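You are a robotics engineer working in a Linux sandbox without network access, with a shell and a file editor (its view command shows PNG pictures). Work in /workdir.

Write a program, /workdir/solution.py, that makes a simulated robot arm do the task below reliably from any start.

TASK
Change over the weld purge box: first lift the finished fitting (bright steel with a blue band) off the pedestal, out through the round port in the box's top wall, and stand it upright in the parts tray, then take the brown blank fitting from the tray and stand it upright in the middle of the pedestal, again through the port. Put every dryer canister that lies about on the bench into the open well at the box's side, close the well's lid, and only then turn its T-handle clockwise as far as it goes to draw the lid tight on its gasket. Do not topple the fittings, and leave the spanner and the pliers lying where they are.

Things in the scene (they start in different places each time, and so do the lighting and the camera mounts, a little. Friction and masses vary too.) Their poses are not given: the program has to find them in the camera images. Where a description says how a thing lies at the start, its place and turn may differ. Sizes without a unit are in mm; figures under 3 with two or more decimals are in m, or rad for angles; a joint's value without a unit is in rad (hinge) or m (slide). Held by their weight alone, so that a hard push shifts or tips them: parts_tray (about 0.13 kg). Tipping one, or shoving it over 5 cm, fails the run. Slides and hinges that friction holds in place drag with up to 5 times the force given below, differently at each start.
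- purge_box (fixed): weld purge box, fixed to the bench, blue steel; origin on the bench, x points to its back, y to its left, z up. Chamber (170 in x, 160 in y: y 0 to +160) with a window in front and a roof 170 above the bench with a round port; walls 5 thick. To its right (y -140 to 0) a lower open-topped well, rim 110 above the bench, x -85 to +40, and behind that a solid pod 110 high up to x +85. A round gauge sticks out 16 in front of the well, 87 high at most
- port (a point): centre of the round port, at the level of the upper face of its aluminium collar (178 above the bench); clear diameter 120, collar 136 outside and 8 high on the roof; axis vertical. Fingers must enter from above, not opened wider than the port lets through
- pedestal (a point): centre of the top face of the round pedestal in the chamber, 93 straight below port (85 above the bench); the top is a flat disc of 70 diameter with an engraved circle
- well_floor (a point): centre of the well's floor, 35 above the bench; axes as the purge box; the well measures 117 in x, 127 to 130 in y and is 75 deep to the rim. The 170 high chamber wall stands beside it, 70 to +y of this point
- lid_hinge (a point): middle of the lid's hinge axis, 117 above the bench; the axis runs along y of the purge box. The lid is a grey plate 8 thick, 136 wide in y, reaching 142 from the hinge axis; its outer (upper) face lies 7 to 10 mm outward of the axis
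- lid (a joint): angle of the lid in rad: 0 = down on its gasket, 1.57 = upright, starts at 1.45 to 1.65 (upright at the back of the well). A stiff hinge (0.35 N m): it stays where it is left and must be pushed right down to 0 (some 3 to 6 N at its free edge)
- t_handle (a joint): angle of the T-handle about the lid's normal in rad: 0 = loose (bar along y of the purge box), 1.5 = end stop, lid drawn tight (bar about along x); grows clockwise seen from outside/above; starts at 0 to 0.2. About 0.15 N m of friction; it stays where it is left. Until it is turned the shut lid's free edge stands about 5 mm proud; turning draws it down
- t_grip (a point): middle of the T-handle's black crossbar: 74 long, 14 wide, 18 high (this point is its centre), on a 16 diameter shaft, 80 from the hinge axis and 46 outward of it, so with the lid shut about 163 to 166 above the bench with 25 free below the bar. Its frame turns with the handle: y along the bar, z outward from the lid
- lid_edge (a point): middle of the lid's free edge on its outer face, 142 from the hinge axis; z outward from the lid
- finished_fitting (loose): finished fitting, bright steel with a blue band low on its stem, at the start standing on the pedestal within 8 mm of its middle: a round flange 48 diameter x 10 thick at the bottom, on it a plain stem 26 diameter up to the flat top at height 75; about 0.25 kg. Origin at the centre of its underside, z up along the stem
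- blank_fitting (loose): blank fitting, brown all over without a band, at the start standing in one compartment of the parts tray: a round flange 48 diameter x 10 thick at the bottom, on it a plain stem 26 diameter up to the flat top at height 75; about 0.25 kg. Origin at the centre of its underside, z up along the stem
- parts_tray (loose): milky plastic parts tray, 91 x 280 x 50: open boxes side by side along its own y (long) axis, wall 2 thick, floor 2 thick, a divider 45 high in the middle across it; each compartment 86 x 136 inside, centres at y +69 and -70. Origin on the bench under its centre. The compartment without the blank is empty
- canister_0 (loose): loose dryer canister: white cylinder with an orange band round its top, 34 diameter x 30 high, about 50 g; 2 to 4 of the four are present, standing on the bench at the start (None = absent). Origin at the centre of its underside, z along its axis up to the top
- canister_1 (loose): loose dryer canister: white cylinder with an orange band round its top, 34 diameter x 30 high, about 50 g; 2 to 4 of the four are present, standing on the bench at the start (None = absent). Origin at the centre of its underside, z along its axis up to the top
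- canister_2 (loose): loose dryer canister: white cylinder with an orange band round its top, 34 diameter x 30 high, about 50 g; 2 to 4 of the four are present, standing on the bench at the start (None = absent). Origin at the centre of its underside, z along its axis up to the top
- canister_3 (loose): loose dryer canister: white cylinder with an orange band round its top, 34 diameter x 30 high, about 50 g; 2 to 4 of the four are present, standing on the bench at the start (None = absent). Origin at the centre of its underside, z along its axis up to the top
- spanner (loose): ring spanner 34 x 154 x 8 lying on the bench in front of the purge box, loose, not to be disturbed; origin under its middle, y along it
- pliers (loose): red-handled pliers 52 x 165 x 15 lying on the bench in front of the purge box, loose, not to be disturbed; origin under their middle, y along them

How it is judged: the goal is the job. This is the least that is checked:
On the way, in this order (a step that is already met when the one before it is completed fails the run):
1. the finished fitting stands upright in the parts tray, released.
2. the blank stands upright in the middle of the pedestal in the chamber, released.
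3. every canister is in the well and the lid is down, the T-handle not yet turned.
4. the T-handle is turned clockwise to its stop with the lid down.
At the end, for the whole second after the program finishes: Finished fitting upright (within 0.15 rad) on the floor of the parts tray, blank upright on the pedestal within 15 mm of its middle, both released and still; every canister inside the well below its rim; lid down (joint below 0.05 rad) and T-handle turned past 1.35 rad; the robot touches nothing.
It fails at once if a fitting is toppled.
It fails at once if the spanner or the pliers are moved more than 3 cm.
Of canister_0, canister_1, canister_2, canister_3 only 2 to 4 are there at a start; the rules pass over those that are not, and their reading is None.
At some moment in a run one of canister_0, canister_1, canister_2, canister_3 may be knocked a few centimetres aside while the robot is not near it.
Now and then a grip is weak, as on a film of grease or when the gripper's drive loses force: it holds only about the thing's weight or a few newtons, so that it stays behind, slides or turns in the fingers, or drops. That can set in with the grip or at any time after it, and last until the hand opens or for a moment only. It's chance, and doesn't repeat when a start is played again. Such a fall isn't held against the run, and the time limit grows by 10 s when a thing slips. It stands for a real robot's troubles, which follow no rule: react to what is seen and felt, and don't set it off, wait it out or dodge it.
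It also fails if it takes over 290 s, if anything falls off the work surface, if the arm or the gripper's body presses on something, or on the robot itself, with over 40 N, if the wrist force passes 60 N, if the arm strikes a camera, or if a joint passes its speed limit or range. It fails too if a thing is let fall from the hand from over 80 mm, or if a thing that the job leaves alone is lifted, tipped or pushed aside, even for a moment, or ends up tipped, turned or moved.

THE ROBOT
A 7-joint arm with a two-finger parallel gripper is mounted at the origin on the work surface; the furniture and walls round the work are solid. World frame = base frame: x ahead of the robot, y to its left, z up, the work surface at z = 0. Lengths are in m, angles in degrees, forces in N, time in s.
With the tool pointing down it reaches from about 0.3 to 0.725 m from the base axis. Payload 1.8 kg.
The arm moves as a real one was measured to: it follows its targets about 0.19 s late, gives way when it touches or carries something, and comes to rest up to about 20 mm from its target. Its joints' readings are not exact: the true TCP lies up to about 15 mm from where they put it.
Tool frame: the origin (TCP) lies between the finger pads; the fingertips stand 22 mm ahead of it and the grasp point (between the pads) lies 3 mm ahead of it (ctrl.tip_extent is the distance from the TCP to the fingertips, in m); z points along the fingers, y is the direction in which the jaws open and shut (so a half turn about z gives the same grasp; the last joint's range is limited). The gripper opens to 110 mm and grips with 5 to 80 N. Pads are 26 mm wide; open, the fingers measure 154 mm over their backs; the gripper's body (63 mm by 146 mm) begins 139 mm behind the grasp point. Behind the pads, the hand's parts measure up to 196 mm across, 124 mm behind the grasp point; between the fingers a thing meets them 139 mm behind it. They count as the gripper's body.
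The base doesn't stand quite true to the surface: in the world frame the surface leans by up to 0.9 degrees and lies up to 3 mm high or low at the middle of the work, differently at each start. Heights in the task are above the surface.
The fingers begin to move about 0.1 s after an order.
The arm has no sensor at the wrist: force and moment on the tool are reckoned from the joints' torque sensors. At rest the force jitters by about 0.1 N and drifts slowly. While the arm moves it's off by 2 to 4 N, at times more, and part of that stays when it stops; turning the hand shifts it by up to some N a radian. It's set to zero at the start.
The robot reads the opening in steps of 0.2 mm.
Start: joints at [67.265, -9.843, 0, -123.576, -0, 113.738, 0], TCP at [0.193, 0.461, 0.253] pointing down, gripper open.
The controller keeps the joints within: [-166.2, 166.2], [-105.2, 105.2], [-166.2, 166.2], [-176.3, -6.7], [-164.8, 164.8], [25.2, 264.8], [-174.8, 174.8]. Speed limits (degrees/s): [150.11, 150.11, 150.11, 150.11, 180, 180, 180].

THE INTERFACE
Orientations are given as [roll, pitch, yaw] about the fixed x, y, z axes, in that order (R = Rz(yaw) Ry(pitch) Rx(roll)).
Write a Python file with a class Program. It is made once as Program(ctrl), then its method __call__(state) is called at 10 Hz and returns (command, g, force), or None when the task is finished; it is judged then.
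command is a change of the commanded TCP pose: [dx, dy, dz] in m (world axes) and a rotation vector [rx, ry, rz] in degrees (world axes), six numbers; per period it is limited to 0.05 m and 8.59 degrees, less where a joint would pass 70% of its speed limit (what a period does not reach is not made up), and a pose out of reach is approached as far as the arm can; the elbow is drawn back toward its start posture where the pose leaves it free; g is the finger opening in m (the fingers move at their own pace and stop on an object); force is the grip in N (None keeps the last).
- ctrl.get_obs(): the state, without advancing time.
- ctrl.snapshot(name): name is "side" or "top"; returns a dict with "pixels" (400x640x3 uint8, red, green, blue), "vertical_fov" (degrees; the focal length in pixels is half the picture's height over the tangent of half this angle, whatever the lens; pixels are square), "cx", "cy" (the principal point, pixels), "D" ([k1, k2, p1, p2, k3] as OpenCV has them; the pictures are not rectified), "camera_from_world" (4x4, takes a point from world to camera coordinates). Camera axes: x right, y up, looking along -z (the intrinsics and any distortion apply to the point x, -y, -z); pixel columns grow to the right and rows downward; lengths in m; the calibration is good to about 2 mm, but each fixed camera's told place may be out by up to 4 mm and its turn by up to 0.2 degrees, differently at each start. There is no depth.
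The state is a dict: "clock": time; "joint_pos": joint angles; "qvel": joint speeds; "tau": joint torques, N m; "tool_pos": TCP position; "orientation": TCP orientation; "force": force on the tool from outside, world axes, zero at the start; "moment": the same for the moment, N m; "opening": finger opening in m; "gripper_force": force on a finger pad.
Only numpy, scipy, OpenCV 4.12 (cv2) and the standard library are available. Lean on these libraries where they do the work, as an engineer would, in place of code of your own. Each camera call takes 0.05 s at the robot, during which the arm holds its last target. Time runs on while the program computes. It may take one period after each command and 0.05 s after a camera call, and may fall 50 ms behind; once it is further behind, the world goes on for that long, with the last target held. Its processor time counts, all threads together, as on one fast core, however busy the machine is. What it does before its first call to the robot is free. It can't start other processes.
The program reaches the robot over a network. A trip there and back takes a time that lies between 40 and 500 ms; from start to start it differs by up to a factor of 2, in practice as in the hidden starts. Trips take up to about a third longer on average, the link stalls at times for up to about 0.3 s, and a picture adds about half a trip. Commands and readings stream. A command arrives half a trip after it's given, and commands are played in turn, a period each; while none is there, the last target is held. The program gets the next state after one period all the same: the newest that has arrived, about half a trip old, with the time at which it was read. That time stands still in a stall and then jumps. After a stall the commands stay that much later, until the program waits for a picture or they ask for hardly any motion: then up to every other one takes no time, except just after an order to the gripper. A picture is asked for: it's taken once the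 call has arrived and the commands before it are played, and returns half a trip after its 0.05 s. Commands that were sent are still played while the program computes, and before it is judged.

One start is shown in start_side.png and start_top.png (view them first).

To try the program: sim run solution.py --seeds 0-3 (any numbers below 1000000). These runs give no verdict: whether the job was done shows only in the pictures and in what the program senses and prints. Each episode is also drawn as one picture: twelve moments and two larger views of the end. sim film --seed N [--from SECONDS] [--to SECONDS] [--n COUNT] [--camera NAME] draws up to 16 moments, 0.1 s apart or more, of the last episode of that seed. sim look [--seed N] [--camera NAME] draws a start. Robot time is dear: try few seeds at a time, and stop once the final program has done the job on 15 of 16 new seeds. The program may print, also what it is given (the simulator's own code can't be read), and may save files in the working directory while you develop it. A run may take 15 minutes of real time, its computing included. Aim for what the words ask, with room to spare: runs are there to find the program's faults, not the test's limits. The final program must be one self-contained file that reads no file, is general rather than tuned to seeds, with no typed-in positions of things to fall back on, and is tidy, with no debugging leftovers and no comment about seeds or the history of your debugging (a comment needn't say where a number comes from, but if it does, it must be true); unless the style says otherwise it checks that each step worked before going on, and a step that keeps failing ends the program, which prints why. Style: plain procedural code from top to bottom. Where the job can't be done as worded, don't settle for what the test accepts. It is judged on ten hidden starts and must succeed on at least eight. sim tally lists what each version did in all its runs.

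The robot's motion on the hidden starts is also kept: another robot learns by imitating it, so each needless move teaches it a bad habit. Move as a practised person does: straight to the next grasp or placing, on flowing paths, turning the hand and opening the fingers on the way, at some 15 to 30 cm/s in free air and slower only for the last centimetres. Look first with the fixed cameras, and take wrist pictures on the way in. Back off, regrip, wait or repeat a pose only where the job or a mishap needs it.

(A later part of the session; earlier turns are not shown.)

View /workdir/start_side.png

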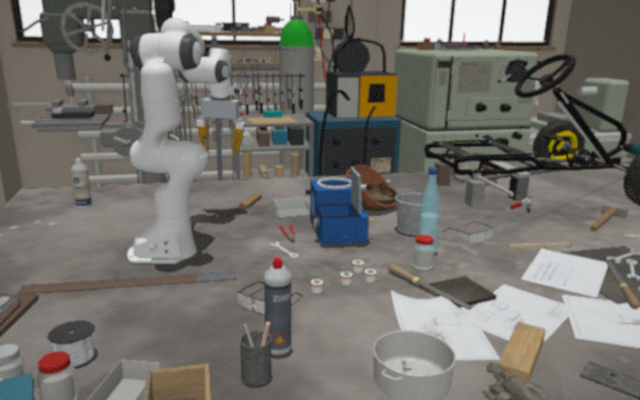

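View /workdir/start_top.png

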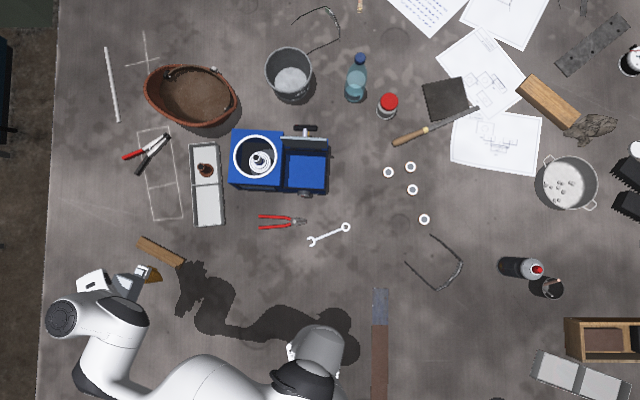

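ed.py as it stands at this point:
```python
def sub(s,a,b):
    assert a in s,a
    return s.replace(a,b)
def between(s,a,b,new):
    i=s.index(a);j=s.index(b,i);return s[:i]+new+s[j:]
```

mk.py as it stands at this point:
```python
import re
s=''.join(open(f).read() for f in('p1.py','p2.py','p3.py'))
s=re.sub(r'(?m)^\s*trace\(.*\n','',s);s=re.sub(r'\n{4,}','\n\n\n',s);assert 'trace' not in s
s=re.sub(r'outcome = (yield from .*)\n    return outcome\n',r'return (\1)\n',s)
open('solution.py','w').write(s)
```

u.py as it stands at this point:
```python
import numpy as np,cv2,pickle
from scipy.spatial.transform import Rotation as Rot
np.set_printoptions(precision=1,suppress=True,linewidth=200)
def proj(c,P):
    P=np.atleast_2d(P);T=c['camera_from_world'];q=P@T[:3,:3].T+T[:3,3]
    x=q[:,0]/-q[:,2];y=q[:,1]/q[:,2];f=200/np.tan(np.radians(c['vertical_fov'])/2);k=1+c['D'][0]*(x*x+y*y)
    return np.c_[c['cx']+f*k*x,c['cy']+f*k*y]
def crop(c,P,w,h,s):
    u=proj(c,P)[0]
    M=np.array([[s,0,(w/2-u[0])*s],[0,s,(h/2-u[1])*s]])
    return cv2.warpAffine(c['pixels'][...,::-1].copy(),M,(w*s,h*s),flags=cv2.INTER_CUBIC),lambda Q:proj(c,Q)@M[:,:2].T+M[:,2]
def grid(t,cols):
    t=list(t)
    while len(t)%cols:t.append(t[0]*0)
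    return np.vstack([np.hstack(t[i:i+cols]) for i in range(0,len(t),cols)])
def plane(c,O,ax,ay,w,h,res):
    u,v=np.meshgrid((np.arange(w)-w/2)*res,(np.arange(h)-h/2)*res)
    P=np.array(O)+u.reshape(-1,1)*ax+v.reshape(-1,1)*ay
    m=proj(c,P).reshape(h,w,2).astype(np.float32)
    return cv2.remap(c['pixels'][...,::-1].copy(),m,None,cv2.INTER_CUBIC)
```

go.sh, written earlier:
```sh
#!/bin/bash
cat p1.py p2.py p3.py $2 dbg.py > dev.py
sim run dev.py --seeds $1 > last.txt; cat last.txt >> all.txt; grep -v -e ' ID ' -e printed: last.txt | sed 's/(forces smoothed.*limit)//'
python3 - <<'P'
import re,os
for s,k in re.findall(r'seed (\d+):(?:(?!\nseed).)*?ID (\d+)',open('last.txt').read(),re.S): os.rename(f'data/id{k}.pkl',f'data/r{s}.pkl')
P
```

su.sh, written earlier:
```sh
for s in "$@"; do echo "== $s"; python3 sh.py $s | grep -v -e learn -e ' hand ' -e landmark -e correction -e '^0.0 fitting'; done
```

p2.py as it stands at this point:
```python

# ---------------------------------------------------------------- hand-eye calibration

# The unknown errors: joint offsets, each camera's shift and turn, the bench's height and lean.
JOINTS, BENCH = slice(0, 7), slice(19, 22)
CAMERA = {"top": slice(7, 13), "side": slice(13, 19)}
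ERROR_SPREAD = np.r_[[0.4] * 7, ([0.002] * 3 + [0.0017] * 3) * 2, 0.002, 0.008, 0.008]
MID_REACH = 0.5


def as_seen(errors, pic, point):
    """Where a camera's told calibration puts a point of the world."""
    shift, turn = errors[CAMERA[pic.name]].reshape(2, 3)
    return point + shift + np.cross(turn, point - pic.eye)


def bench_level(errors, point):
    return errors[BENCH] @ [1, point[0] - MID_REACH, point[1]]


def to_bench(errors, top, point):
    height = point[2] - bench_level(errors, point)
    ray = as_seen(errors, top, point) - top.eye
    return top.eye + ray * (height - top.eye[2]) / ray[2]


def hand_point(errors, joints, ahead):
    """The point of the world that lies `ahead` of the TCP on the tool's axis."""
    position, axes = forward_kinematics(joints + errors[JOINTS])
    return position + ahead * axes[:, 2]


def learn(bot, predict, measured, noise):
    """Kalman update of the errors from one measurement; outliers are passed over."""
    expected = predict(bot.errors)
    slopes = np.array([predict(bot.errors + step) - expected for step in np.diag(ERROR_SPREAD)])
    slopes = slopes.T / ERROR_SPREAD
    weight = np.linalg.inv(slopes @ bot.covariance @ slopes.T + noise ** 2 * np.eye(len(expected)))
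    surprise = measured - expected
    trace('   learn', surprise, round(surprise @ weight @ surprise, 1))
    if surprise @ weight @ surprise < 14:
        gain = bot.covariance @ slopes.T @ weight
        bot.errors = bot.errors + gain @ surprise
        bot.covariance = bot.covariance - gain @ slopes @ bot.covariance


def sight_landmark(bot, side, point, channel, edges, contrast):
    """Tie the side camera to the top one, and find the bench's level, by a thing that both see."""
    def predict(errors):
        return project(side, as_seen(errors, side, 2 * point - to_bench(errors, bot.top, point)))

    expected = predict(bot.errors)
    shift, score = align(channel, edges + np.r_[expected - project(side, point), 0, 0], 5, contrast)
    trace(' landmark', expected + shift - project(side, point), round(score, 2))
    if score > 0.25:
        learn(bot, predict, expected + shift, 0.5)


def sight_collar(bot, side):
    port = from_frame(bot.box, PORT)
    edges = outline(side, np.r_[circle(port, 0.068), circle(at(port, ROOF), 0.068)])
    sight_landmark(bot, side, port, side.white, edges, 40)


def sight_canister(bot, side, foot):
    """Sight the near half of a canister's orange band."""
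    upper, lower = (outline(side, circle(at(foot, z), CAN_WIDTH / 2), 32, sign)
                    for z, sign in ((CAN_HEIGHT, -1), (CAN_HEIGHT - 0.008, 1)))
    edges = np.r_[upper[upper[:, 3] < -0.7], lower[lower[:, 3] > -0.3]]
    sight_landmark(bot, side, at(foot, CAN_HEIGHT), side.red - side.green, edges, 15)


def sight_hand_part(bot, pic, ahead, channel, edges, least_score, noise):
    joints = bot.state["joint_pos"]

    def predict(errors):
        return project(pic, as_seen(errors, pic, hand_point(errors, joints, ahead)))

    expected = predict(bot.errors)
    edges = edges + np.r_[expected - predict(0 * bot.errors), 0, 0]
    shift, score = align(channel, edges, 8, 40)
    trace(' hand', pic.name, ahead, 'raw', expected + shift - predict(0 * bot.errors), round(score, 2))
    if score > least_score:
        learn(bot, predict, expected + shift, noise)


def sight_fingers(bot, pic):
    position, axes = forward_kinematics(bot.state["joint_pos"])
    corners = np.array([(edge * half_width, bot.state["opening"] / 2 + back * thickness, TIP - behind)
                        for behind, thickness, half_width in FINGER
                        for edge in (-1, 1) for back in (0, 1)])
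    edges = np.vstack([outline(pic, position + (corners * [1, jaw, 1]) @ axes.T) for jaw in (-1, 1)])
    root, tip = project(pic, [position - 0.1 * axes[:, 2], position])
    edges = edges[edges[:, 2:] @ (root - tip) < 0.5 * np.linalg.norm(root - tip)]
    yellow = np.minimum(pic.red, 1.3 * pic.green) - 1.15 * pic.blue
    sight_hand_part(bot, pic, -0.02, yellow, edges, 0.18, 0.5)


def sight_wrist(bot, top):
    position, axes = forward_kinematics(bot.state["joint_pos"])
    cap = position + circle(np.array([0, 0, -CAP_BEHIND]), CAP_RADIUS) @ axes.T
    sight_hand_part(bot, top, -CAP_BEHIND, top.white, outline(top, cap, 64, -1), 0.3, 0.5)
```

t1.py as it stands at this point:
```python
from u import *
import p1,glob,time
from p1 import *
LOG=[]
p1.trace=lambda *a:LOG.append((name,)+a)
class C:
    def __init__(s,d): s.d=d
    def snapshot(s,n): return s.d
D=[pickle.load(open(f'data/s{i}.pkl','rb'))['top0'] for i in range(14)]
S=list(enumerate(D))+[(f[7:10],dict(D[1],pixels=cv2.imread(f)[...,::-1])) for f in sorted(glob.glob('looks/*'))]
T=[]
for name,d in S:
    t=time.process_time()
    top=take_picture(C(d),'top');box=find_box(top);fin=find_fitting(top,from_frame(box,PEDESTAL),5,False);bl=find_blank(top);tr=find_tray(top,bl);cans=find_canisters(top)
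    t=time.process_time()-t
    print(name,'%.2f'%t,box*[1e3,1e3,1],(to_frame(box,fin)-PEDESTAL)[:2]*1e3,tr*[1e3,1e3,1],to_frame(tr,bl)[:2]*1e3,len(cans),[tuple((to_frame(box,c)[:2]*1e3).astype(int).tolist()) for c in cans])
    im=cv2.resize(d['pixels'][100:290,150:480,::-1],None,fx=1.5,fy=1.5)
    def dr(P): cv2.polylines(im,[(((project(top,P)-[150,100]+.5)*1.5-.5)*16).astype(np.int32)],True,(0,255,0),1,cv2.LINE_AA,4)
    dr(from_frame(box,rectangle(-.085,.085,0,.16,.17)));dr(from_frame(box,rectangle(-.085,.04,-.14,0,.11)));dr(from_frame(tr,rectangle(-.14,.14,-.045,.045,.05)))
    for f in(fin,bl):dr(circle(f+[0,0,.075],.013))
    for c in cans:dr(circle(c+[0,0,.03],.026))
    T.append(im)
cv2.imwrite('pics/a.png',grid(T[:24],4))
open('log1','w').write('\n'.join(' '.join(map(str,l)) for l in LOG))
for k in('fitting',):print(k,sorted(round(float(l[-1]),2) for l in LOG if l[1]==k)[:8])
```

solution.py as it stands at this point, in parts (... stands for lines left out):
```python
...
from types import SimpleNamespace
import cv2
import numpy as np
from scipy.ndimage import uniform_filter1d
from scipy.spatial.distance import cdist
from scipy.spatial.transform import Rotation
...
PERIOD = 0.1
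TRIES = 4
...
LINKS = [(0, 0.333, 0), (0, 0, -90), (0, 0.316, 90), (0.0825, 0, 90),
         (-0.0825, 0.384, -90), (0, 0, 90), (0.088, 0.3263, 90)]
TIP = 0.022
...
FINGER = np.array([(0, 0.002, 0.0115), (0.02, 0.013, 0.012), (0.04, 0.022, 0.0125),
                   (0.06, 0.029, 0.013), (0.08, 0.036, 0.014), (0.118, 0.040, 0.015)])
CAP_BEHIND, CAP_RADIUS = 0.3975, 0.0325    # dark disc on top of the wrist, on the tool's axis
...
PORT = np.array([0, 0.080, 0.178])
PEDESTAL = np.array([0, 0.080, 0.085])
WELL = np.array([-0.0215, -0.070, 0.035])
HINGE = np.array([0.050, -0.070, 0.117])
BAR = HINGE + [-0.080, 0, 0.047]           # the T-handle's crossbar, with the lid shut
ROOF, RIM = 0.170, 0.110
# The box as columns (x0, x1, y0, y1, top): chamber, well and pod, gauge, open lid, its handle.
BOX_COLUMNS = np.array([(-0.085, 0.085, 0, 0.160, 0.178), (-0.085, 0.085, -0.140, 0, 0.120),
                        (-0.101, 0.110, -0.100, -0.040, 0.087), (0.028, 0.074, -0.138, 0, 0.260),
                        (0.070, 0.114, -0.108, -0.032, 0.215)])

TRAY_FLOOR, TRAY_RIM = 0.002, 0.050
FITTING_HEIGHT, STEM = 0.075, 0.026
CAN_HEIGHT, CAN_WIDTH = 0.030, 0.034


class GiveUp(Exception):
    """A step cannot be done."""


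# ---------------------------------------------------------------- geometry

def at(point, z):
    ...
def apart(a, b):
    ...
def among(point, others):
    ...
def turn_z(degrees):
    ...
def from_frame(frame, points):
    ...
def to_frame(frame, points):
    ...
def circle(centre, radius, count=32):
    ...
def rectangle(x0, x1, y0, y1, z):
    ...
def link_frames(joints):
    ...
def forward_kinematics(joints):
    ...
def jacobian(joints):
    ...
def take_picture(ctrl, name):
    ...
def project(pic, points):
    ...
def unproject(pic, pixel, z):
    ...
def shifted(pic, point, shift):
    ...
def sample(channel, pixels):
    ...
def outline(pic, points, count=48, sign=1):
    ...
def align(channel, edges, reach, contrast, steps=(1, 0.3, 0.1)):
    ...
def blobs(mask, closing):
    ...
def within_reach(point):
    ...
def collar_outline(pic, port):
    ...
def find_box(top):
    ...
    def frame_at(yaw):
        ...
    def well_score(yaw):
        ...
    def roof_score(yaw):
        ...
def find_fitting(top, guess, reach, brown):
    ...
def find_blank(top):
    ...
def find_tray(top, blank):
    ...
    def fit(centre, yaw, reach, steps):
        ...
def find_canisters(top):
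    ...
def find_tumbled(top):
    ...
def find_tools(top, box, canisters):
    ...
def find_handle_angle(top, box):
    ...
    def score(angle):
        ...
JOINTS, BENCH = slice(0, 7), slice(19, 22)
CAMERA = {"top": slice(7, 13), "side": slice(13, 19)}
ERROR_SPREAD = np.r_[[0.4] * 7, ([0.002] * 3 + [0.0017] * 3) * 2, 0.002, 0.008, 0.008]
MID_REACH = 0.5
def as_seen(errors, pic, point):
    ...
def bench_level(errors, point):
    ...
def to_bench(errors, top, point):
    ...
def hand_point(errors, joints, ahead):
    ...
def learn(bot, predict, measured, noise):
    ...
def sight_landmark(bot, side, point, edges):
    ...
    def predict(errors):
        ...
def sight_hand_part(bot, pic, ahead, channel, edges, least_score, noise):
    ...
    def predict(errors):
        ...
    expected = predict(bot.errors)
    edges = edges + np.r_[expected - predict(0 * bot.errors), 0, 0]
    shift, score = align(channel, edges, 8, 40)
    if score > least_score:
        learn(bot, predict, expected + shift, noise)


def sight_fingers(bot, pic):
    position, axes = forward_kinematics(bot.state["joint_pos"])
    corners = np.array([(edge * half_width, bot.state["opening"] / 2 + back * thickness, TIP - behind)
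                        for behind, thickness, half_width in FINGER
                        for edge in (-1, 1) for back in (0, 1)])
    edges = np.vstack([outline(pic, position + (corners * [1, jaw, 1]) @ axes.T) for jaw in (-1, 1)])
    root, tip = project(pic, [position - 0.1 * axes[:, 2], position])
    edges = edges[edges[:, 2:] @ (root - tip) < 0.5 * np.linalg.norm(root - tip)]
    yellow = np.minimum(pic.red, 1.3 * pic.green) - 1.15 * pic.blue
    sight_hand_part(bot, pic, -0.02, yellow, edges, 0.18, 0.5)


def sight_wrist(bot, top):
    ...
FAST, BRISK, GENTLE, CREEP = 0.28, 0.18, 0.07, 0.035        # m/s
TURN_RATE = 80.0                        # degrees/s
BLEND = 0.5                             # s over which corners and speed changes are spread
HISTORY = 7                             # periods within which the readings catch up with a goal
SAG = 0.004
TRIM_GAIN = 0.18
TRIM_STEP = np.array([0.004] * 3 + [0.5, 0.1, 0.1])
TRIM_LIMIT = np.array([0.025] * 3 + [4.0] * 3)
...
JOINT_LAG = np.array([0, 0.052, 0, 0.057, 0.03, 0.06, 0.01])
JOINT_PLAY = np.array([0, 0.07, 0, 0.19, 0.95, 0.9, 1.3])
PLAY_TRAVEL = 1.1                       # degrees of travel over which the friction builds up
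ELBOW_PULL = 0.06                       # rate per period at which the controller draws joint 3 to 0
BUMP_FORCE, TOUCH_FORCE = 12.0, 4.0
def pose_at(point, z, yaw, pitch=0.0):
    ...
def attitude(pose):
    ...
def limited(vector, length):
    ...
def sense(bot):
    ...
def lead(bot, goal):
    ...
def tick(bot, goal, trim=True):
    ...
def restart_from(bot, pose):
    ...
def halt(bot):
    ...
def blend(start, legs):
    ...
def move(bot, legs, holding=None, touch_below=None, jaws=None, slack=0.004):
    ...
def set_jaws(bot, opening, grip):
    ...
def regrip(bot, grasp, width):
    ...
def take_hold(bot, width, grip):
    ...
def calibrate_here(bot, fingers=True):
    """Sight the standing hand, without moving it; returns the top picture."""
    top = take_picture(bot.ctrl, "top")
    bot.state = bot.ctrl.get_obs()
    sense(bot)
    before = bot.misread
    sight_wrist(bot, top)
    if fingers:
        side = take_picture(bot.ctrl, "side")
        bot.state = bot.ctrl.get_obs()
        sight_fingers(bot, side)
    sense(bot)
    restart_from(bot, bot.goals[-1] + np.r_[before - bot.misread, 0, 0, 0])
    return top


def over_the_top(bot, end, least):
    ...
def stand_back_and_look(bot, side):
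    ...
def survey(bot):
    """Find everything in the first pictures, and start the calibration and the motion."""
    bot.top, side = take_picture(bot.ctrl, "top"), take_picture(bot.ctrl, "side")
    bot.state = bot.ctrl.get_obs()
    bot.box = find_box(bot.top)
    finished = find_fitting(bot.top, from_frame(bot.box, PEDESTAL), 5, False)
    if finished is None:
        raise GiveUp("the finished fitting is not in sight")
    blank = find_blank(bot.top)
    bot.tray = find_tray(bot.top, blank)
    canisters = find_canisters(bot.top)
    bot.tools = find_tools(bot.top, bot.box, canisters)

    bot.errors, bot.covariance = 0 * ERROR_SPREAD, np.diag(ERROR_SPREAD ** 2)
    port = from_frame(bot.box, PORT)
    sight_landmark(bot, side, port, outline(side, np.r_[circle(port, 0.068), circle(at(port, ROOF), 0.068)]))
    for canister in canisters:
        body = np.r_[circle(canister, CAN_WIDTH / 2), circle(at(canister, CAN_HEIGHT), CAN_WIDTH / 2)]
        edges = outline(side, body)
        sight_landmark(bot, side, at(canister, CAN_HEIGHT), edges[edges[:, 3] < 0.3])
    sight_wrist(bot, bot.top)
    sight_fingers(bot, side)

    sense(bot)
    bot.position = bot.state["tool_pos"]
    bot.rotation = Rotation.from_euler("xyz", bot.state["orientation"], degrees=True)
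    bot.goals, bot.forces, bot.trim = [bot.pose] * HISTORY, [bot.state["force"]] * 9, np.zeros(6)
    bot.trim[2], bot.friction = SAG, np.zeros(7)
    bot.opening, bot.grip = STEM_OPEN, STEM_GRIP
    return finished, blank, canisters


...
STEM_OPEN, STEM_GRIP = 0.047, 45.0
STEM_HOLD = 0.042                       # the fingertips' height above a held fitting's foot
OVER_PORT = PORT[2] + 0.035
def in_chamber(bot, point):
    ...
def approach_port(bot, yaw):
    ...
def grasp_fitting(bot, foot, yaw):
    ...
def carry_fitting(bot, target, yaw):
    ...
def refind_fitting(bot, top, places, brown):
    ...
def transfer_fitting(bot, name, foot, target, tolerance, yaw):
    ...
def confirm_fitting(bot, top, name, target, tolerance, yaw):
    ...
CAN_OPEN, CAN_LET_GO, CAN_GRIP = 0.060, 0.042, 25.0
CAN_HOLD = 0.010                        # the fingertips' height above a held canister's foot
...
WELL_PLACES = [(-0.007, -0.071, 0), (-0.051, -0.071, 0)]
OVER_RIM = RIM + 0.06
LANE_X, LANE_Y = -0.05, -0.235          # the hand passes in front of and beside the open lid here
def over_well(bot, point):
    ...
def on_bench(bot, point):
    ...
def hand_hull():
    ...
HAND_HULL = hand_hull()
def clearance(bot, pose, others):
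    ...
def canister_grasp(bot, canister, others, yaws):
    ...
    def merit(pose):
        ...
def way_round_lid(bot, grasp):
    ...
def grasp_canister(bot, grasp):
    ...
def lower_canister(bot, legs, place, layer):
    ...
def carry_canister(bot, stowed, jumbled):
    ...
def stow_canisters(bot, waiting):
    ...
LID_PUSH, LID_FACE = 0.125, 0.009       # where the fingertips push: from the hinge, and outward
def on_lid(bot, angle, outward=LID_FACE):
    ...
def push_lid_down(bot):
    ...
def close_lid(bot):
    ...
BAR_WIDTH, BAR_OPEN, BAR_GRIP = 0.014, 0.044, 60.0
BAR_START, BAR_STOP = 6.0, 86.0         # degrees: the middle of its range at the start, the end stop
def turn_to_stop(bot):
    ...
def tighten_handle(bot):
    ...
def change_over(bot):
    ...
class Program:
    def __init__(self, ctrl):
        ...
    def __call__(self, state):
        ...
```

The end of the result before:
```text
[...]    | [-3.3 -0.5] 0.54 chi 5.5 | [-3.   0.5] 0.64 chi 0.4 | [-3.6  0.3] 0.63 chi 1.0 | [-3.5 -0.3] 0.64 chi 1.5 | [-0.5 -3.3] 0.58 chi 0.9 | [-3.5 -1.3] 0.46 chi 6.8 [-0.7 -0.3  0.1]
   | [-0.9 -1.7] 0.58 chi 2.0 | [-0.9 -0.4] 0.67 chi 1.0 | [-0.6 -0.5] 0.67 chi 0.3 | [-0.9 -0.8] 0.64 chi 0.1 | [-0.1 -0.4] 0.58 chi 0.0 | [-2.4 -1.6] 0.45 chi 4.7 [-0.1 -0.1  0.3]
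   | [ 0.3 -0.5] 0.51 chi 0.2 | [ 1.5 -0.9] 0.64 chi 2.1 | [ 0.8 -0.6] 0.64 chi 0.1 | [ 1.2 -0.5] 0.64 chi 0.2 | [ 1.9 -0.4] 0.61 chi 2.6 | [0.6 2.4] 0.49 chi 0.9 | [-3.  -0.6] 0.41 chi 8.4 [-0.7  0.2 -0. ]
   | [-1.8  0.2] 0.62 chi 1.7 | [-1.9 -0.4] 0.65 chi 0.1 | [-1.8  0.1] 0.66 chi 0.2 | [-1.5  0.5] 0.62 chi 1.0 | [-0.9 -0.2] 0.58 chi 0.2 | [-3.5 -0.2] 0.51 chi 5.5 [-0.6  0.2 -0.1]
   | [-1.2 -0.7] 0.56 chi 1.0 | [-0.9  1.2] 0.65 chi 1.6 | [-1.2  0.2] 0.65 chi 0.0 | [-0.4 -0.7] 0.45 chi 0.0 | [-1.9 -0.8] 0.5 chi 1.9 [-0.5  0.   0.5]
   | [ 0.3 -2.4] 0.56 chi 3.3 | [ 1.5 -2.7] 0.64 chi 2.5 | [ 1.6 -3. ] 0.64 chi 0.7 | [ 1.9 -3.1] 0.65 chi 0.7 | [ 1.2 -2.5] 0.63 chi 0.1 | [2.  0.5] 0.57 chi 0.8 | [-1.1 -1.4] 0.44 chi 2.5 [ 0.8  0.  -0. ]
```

```bash
cd /workdir; python3 - <<'E'
from ed import *
s=open('p2.py').read()
s=sub(s,'((CAN_HEIGHT, -1), (CAN_HEIGHT - 0.008, 1))','((BAND_TOP, -1), (BAND_BOTTOM, 1))')
s=sub(s,'def sight_fingers(bot, pic):','def sight_fingers(bot, pic, noise=0.5):');s=sub(s,'edges, 0.18, 0.5)','edges, 0.18, noise)')
open('p2.py','w').write(s)
s=open('p1.py').read();s=sub(s,'CAN_WIDTH = 0.030, 0.034\n','CAN_WIDTH = 0.030, 0.034\nBAND_BOTTOM, BAND_TOP = 0.0175, 0.0255\n');open('p1.py','w').write(s)
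s=open('p3.py').read();s=sub(s,'    sight_fingers(bot, side)\n\n','    sight_fingers(bot, side, noise=1.5)     # far off, and partly behind the arm\n\n');open('p3.py','w').write(s)
E
./go.sh 209,212; bash su.sh 209 212 | grep -v 'fitting [TF]'; python3 mk.py; sed -n '1,/^# -* motion/p' solution.py | sed -n '1,50p;185,345p'; awk 'length>112' solution.py
```

```text
seed 209: ran (69.19 s, 0.14 s of it while the program computed)
  peaks : {'wrist_N': 16.52, 'joint_speed': 0.45}
    23.1 The grip has faded; taking a fresh hold.
    67.4 Done: the fittings are swapped, the canisters stowed, and the lid is drawn tight.
seed 212: ran (56.11 s, 0.12 s of it while the program computed)
  peaks : {'wrist_N': 23.2, 'joint_speed': 0.44}
    54.1 Done: the fittings are swapped, the canisters stowed, and the lid is drawn tight.
seed 209 drawn, picture: /workdir/pics/film_55_209.png
seed 212 drawn, picture: /workdir/pics/film_55_212.png
2 run
== 209
0.0 box [546.6  89.7  -6.8] fin [-3.4 83.2 85. ] cans [array([ -23.2, -450.2]), array([ -37.3, -553.2]), array([ -37.5, -623.8]), array([ -72.2, -356.8])]
5.0 hold 0.0229 45 [-0.7 -1.   1.4 -0.1  0.   0.9]
9.1 carry touched [-2.8  0.1  6.5] [96.3  0.2  0.8]
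13.0 hold 0.0215 45 [ 0.5  0.9  0.1  0.1  0.4 -0.3]
17.2 carry touched [-3.2 -0.1 -1.1] [95.8 -0.6  0.5]
17.8 seen 4 of 4 moved or hidden 0
22.3 can approach arrived [ -23.2 -450.2   10. ] [-6.8  0. ]
22.7 hold 0.0289 25 [ 2.3  0.   2.3  0.2 -0.  -0.4]
23.1 can carry weak [ -57.2 -374.3  -33.1] [-6.3 -0.  -0.3]
23.1 PRINT The grip has faded; taking a fresh hold.
24.5 hold 0.0292 25 [ 0.3 -1.7  0.6 -0.3  0.2 -0.5]
28.5 can carry touched [1.3 0.9 0.6] [-6.8 -0.2 -0.2]
28.9 seen 3 of 3 moved or hidden 0
32.4 can approach arrived [ -72.2 -356.8   10. ] [-6.8  0. ]
32.8 hold 0.029 25 [-1.1  1.4  2.6 -0.2  0.   0. ]
36.2 can carry touched [ 2.1 -1.4  2.4] [-6.5 -0.  -0.1]
36.5 seen 2 of 2 moved or hidden 0
41.1 can approach arrived [ -37.3 -553.2   10. ] [38.2  0. ]
41.5 hold 0.029 25 [-1.9  0.8  1.2  0.6 -0.5  0.5]
45.2 can carry touched [ 2.5 -2.4  0.8] [-6.9  0.5 -0. ]
45.5 seen 1 of 1 moved or hidden 0
50.0 can approach arrived [ -37.5 -623.8   10. ] [-6.8  0. ]
50.4 hold 0.0292 25 [-1.  -0.5  0.8  0.9 -0.2 -0.1]
54.4 can carry touched [ 1.8 -2.1  0.7] [-6.7  0.3 -0. ]
54.7 seen 0 of 0 moved or hidden 0
54.7 confirm finished [-2.2 -1.   0. ]
54.7 confirm blank [0.  0.9 0. ]
60.6 lid [ 6.3  1.  -8.5] 8.36898291990409 15.690895038329943
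63.1 hold 0.0109 59 [ 1.5  1.5 -0.  -0.8 -1.4  0.9]
65.2 turned 91.64935498750016 0.2118451004158296 -0.16701879982947815
67.4 handle seen 87 0.67864776
67.4 PRINT Done: the fittings are swapped, the canisters stowed, and the lid is drawn tight.
== 212
0.0 box [482.8  32.7   4.1] fin [-2.1 76.4 85. ] cans [array([  53.9, -440.3]), array([ -24.7, -316.8]), array([-108.4, -337.8])]
5.0 hold 0.0229 45 [ 0.4 -0.7  1.8 -0.1 -0.   0.6]
9.1 carry touched [2.7 0.1 0.7] [97.5  0.2  0.3]
12.4 hold 0.0229 45 [ 0.  -0.1  0.5  0.1  0.5 -0.1]
16.6 carry touched [1.4 0.5 0.2] [96.9  0.1 -0.3]
17.2 seen 3 of 3 moved or hidden 0
21.6 can approach arrived [  53.9 -440.3   10. ] [4.1 0. ]
22.0 hold 0.0307 25 [-1.   2.2 -0.2 -0.1  0.1 -0.4]
26.1 can carry touched [ 1.4  0.9 -0.9] [ 4.2  0.  -0.1]
26.4 seen 2 of 2 moved or hidden 0
29.7 can approach arrived [ -24.7 -316.8   10. ] [4.1 0. ]
30.1 hold 0.0305 25 [-2.3  2.3  1.  -0.2  0.1 -0. ]
33.6 can carry touched [3.6 0.4 0.5] [ 4.2 -0.2  0.1]
33.9 seen 1 of 1 moved or hidden 0
37.2 can approach arrived [-108.4 -338.1   10. ] [4.1 0. ]
37.7 hold 0.0305 25 [ 0.5  0.5  2.  -0.5 -0.1  0.1]
40.9 can carry touched [ 1.2 -1.9  2.8] [ 4.3 -0.1 -0.1]
41.3 seen 0 of 0 moved or hidden 0
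41.3 confirm finished [ 3.2 -0.5  0. ]
41.3 confirm blank [3.7 2.2 0. ]
47.0 lid [11.6  6.4 -3.6] 7.957042451561158 15.854542137356072
49.8 hold 0.0122 60 [-0.5  1.3  0.5 -0.7 -1.   0.9]
51.8 turned 90.72167884807676 0.6216728387871899 0.3114216485820213
54.1 handle seen 86 0.5155422
54.1 PRINT Done: the fittings are swapped, the canisters stowed, and the lid is drawn tight.
"""Change over the weld purge box: swap the fittings, stow the canisters, shut and lock the lid.

Everything is planned in bench coordinates: x and y as the top camera sees them, z above the
bench. A Kalman filter over the joint offsets, the camera errors and the bench's lean, fed with
sightings of the fingers and the wrist, says where the hand is in those coordinates.
The job is a generator (change_over, at the bottom) that yields one command per period.
"""
from types import SimpleNamespace

import cv2
import numpy as np
from scipy.ndimage import uniform_filter1d
from scipy.spatial.distance import cdist
from scipy.spatial.transform import Rotation

cv2.setNumThreads(1)

PERIOD = 0.1
TRIES = 4

# Arm (modified Denavit-Hartenberg rows: a, d, alpha) and hand.
LINKS = [(0, 0.333, 0), (0, 0, -90), (0, 0.316, 90), (0.0825, 0, 90),
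         (-0.0825, 0.384, -90), (0, 0, 90), (0.088, 0.3263, 90)]
TIP = 0.022
# Rows: distance behind the fingertip, the finger's thickness there, half its width.
FINGER = np.array([(0, 0.002, 0.0115), (0.02, 0.013, 0.012), (0.04, 0.022, 0.0125),
                   (0.06, 0.029, 0.013), (0.08, 0.036, 0.014), (0.118, 0.040, 0.015)])
CAP_BEHIND, CAP_RADIUS = 0.3975, 0.0325    # dark disc on top of the wrist, on the tool's axis

# Purge box, in its own frame.
PORT = np.array([0, 0.080, 0.178])
PEDESTAL = np.array([0, 0.080, 0.085])
WELL = np.array([-0.0215, -0.070, 0.035])
HINGE = np.array([0.050, -0.070, 0.117])
BAR = HINGE + [-0.080, 0, 0.047]           # the T-handle's crossbar, with the lid shut
ROOF, RIM = 0.170, 0.110
# The box as columns (x0, x1, y0, y1, top): chamber, well and pod, gauge, open lid, its handle.
BOX_COLUMNS = np.array([(-0.085, 0.085, 0, 0.160, 0.178), (-0.085, 0.085, -0.140, 0, 0.120),
                        (-0.101, 0.110, -0.100, -0.040, 0.087), (0.028, 0.074, -0.138, 0, 0.260),
                        (0.070, 0.114, -0.108, -0.032, 0.215)])

TRAY_FLOOR, TRAY_RIM = 0.002, 0.050
FITTING_HEIGHT, STEM = 0.075, 0.026
CAN_HEIGHT, CAN_WIDTH = 0.030, 0.034
BAND_BOTTOM, BAND_TOP = 0.0175, 0.0255


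class GiveUp(Exception):
    """A step cannot be done."""



# ---------------------------------------------------------------- finding things

def collar_outline(pic, port):
    return np.r_[outline(pic, circle(port, 0.068), 40), outline(pic, circle(port, 0.060), 40, -1)]


def find_box(top):
    """The box's frame: its place from the port's collar, its yaw from the blue edges."""
    blueness = (top.blue - top.red) / (top.blue + top.red + 20)
    _, stats, centres = blobs(blueness > 0.35, 9)
    if len(stats) == 0:
        raise GiveUp("the purge box is not in sight")
    port = unproject(top, centres[stats[:, cv2.CC_STAT_AREA].argmax()], PORT[2])
    for reach, steps in ((44, (2, 1)), (2, (1, 0.3, 0.1))):
        shift, score = align(top.white, collar_outline(top, port), reach, 100, steps)
        port = shifted(top, port, shift)
    if score < 0.25:
        raise GiveUp("the purge box's port is not in sight")

    def frame_at(yaw):
        return np.r_[(port - turn_z(yaw) @ PORT)[:2], yaw]

    def well_score(yaw):
        return sample(blueness, project(top, from_frame(frame_at(yaw), circle(WELL, 0.04)))).mean()

    def roof_score(yaw):
        roof = from_frame(frame_at(yaw), rectangle(-0.085, 0.085, 0, 0.160, ROOF))
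        return align(paint, outline(top, roof, 120), 1, 60, (0.5,))[1]

    paint = top.blue - top.red
    yaw = max(np.arange(-90, 91, 5), key=well_score)
    yaw = max(yaw + np.arange(-15, 16, 1.5), key=roof_score)
    return frame_at(max(yaw + np.arange(-1.2, 1.3, 0.2), key=roof_score))


def find_fitting(top, guess, reach, brown):
    """The foot of an upright fitting within `reach` pixels of a guess, by its dark bore, or None."""
    shade = cv2.log(top.red + 10)
    bore = guess + [0, 0, FITTING_HEIGHT]
    edges = outline(top, circle(bore, 0.009), 24, -1)
    if brown:
        edges = np.r_[edges, outline(top, circle(guess + [0, 0, 0.008], 0.024), 16, -1)]
    shift, score = align(shade, edges, reach, 0.8)
    bore = shifted(top, bore, shift)
    if brown:
        flange = project(top, circle(at(bore, guess[2] + 0.01), 0.019))
        found = score > 0.34 and np.mean(sample(top.red - 1.25 * top.green, flange) > 0) > 0.25
    else:
        found = score > 0.45 and np.median(sample(top.white, project(top, circle(bore, 0.0115)))) > 80
    return at(bore, guess[2]) if found else None


def find_blank(top):
    """The blank: the small brown blob with the brightest surroundings, which are the tray's floor."""
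    _, stats, centres = blobs((top.red > 1.25 * top.green) & (top.red > top.blue + 12), 5)
    areas = stats[:, cv2.CC_STAT_AREA]
    spots = [unproject(top, centre, 0.02) for centre in centres[(areas > 40) & (areas < 400)]]
    spots = [spot for spot in spots if within_reach(spot)]
    spots.sort(key=lambda spot: np.median(sample(top.white, project(top, circle(spot, 0.036)))))
    for spot in reversed(spots):
        blank = find_fitting(top, at(spot, TRAY_FLOOR), 5, True)
        if blank is not None:
            return blank
    raise GiveUp("the blank fitting is not in sight")


def find_tray(top, blank):
    """The tray's frame, with x along it toward the blank's compartment."""
    shade = cv2.log(top.white + 10)

    def fit(centre, yaw, reach, steps):
        frame = np.r_[centre[:2], yaw]
        floor = from_frame(frame, rectangle(-0.138, 0.138, -0.043, 0.043, TRAY_FLOOR))
        rim = top.eye + (floor - top.eye) * (top.eye[2] - TRAY_FLOOR) / (top.eye[2] - TRAY_RIM)
        seen = cv2.intersectConvexConvex(np.float32(floor[:, :2] * 1000),
                                         np.float32(rim[:, :2] * 1000))[1][:, 0] / 1000
        edges = outline(top, [at(corner, TRAY_FLOOR) for corner in seen], 64)
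        shift, score = align(shade, edges, reach, 0.4, steps)
        return score, np.r_[shifted(top, centre, shift)[:2], yaw]

    fits = [fit(blank - turn_z(yaw) @ [0.07, 0, 0], yaw, 12, (2,)) for yaw in range(-180, 180, 5)]
    _, tray = max(fits, key=lambda found: found[0])
    fits = [fit(at(tray, TRAY_FLOOR), tray[2] + yaw, 3, (1, 0.3)) for yaw in range(-4, 5)]
    score, tray = max(fits, key=lambda found: found[0])
    if score < 0.2:
        raise GiveUp("the parts tray is not in sight")
    return tray


def find_canisters(top):
    """The feet of the canisters standing on the bench: lone white rings with a grey middle."""
    scale = top.K[0, 0] / (top.eye[2] - CAN_HEIGHT)
    radius = np.hypot(*np.mgrid[-37:38, -37:38]) / 5 / scale
    template = np.select([radius < 0.0095, radius < CAN_WIDTH / 2], [0.55, 1], 0.45)
    template = cv2.resize(np.float32(template), (15, 15), interpolation=cv2.INTER_AREA)
    match = cv2.matchTemplate(top.white, template, cv2.TM_CCOEFF_NORMED)
    peaks = (match > 0.35) & (match == cv2.dilate(match, np.ones((7, 7), np.uint8)))
    warmth, shade = top.red - top.blue, cv2.log(top.white + 10)
    peaks &= (cv2.dilate(warmth, np.ones((13, 13), np.uint8)) > warmth + 12)[7:-7, 7:-7]
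    peaks &= (warmth < 12)[7:-7, 7:-7]
    found = []
    for row, column in np.argwhere(peaks):
        lid = unproject(top, (column + 7, row + 7), CAN_HEIGHT)
        if not within_reach(lid):
            continue
        edges = np.r_[outline(top, circle(lid, CAN_WIDTH / 2), 24),
                      outline(top, circle(lid, 0.0095), 24, -1)]
        shift, score = align(shade, edges, 1, 0.15)
        lid = shifted(top, lid, shift)
        rings = project(top, [circle(lid, r) for r in (0.005, 0.013, CAN_WIDTH / 2, 0.022)])
        middle, ring, _, around = sample(top.white, rings)
        tints = sample(warmth, rings).mean(axis=1)
        lone_ring = np.mean((ring > 1.15 * around) & (ring > 1.06 * middle)) > 0.7
        grey_middle = np.median(middle / (ring + 1)) > 0.25
        orange_rim = tints[2] > tints[0] + 7 and -45 < tints[0] < 8 and abs(tints[1]) < 25
        if score > 0.52 and lone_ring and grey_middle and orange_rim and not among(lid, found):
            found.append(at(lid, 0))
    return found


def find_tumbled(top):
    """Canister-sized white lumps on the bench, as (foot, direction of the orange end)."""
    ground = cv2.medianBlur(top.red.astype(np.uint8), 31)
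    labels, stats, _ = blobs(top.red > 1.25 * ground + 8, 3)
    areas, found = stats[:, cv2.CC_STAT_AREA], []
    for label in 1 + np.flatnonzero((areas > 40) & (areas < 180)):
        rows, columns = np.nonzero(labels == label)
        centre, size, _ = cv2.minAreaRect(np.c_[columns, rows])
        middle = unproject(top, centre, CAN_HEIGHT)
        white = np.median(top.white[rows, columns] - 0.85 * top.red[rows, columns]) > 0
        around = np.percentile(sample(top.red, project(top, circle(middle, 0.032))), 85)
        bright = np.median(top.red[rows, columns]) > 1.15 * around
        if white and bright and 4.5 < min(size) and max(size) < 14 and within_reach(middle):
            warmest = np.argsort((top.red - top.blue)[rows, columns])[-10:]
            axis = unproject(top, (columns[warmest].mean(), rows[warmest].mean()), CAN_HEIGHT) - middle
            found.append((at(middle, 0), np.degrees(np.arctan2(axis[1], axis[0]))))
    return found


def find_tools(top, box, canisters):
    """Points on the bright or red tools that lie in front of the box."""
    grid = np.mgrid[-0.35:-0.11:0.005, -0.4:0.4:0.005, 0.01:0.02].reshape(3, -1).T
    points = from_frame(box, grid)
    ground = cv2.medianBlur(top.red.astype(np.uint8), 31)
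    points = points[sample(top.red - 1.3 * np.float32(ground), project(top, points)) > 8]
    return np.reshape([p for p in points if all(apart(p, foot) > 0.028 for foot in canisters)], (-1, 3))


def find_handle_angle(top, box):
    """The T-handle's angle in degrees, or None if its black bar is not seen on the shut lid."""
    shade, bar = cv2.log(top.green + 10), from_frame(box, BAR)

    def score(angle):
        corners = np.r_[rectangle(-0.007, 0.007, -0.037, 0.037, BAR[2] - 0.009),
                        rectangle(-0.007, 0.007, -0.037, 0.037, BAR[2] + 0.009)]
        edges = outline(top, from_frame([bar[0], bar[1], box[2] - angle], corners), 60, -1)
        return align(shade, edges, 2, 0.5, (1, 0.25))[1]

    angle = max(range(-10, 110, 5), key=score)
```

```bash
cd /workdir; python3 - <<'E'
from u import *
R=pickle.load(open('data/r212.pkl','rb'));print([(round(l[0]['clock'],1),round(np.linalg.norm(l[0]['force']))) for l in R['log'] if np.linalg.norm(l[0]['force'])>13])
E
python3 t1.py | awk '{print}' > per.txt; wc -l per.txt; tail -1 per.txt; grep -o '\] [0-9] \[' per.txt | sort | uniq -c; sim run solution.py --seeds 300-315 | sed 's/(forces smoothed.*limit)//' | grep -v -e printed -e drawn; sim tally | tail -2; python3 - <<'E'
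from u import *
import glob
F=sorted(glob.glob('pics/film_*_3[01]?.png'),key=lambda f:f[-7:])
cv2.imwrite('pics/a.png',grid([cv2.resize(cv2.imread(f)[780:1020,110:500],None,fx=1.28,fy=1.28,interpolation=cv2.INTER_CUBIC) for f in F],4))
E
```

View /workdir/pics/a.png

```text
[(47.0, 16), (47.1, 18), (47.2, 21), (47.4, 25)]
124 per.txt
fitting [0.42, 0.43, 0.45, 0.45, 0.45, 0.45, 0.46, 0.46]
     45 ] 2 [
     43 ] 3 [
     35 ] 4 [
seed 300: ran (64.6 s, 0.14 s of it while the program computed)
  peaks : {'wrist_N': 20.05, 'joint_speed': 0.57}
seed 301: ran (51.03 s, 0.12 s of it while the program computed)
  peaks : {'wrist_N': 15.21, 'joint_speed': 0.44}
    The grip has faded; taking a fresh hold.
seed 302: ran (57.03 s, 0.12 s of it while the program computed)
  peaks : {'wrist_N': 12.52, 'joint_speed': 0.44}
seed 303: ran (50.4 s, 0.11 s of it while the program computed)
  peaks : {'wrist_N': 14.53, 'joint_speed': 0.45}
    The grip has faded; taking a fresh hold.
seed 304: ran (54.87 s, 0.12 s of it while the program computed)
  peaks : {'wrist_N': 15.95, 'joint_speed': 0.44}
    The grip has faded; taking a fresh hold.
    The grip has faded; taking a fresh hold.
seed 305: ran (65.66 s, 0.12 s of it while the program computed)
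  peaks : {'wrist_N': 17.88, 'joint_speed': 0.52}
    The grip has faded; taking a fresh hold.
seed 306: ran (57.06 s, 0.13 s of it while the program computed)
  peaks : {'wrist_N': 20.44, 'joint_speed': 0.44}
seed 307: ran (48.22 s, 0.13 s of it while the program computed)
  peaks : {'wrist_N': 15.16, 'joint_speed': 0.44}
seed 308: ran (48.89 s, 0.1 s of it while the program computed)
  peaks : {'wrist_N': 14.75, 'joint_speed': 0.44}
seed 309: ran (48.67 s, 0.12 s of it while the program computed)
  peaks : {'wrist_N': 15.0, 'joint_speed': 0.44}
seed 310: ran (63.23 s, 0.12 s of it while the program computed)
  peaks : {'wrist_N': 10.16, 'joint_speed': 0.56}
seed 311: ran (64.16 s, 0.16 s of it while the program computed)
  peaks : {'wrist_N': 14.24, 'joint_speed': 0.44}
    The grip has faded; taking a fresh hold.
seed 312: ran (58.26 s, 0.12 s of it while the program computed)
  peaks : {'wrist_N': 17.98, 'joint_speed': 0.44}
seed 313: ran (55.46 s, 0.11 s of it while the program computed)
  peaks : {'wrist_N': 17.74, 'joint_speed': 0.55}
seed 314: ran (62.54 s, 0.12 s of it while the program computed)
  peaks : {'wrist_N': 14.83, 'joint_speed': 0.44}
seed 315: ran (64.55 s, 0.13 s of it while the program computed)
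  peaks : {'wrist_N': 15.11, 'joint_speed': 0.44}
    The grip has faded; taking a fresh hold.
16 run
version 11, dev.py: 2 runs, on seeds 209,212; peak wrist force 23 N, highest fall 0 mm, largest shift of a thing to be left alone 0 mm
version 12, solution.py as it stands: 16 runs, on seeds 300-315; peak wrist force 20 N, highest fall 6 mm, largest shift of a thing to be left alone 0 mm
```

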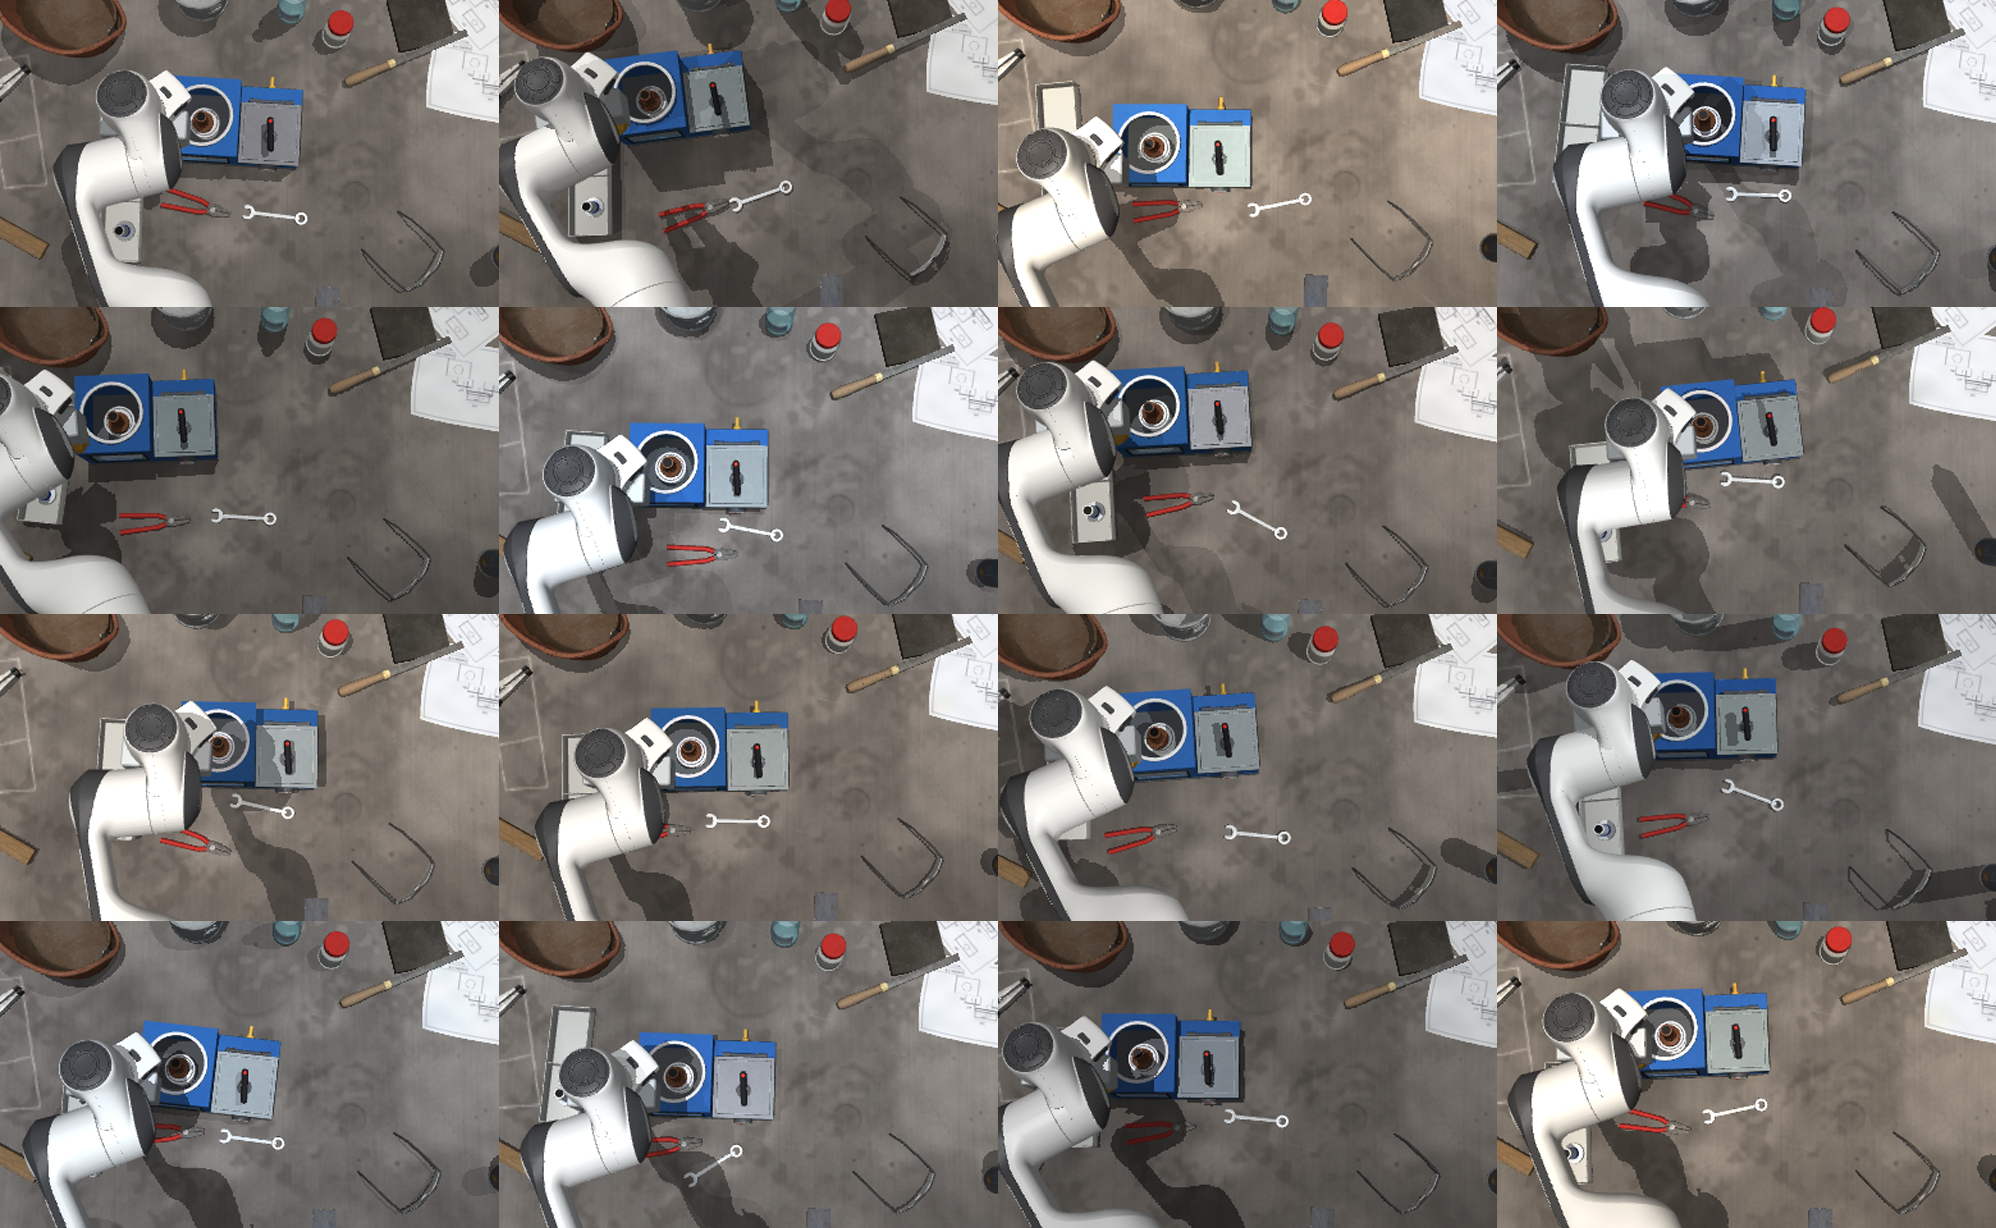

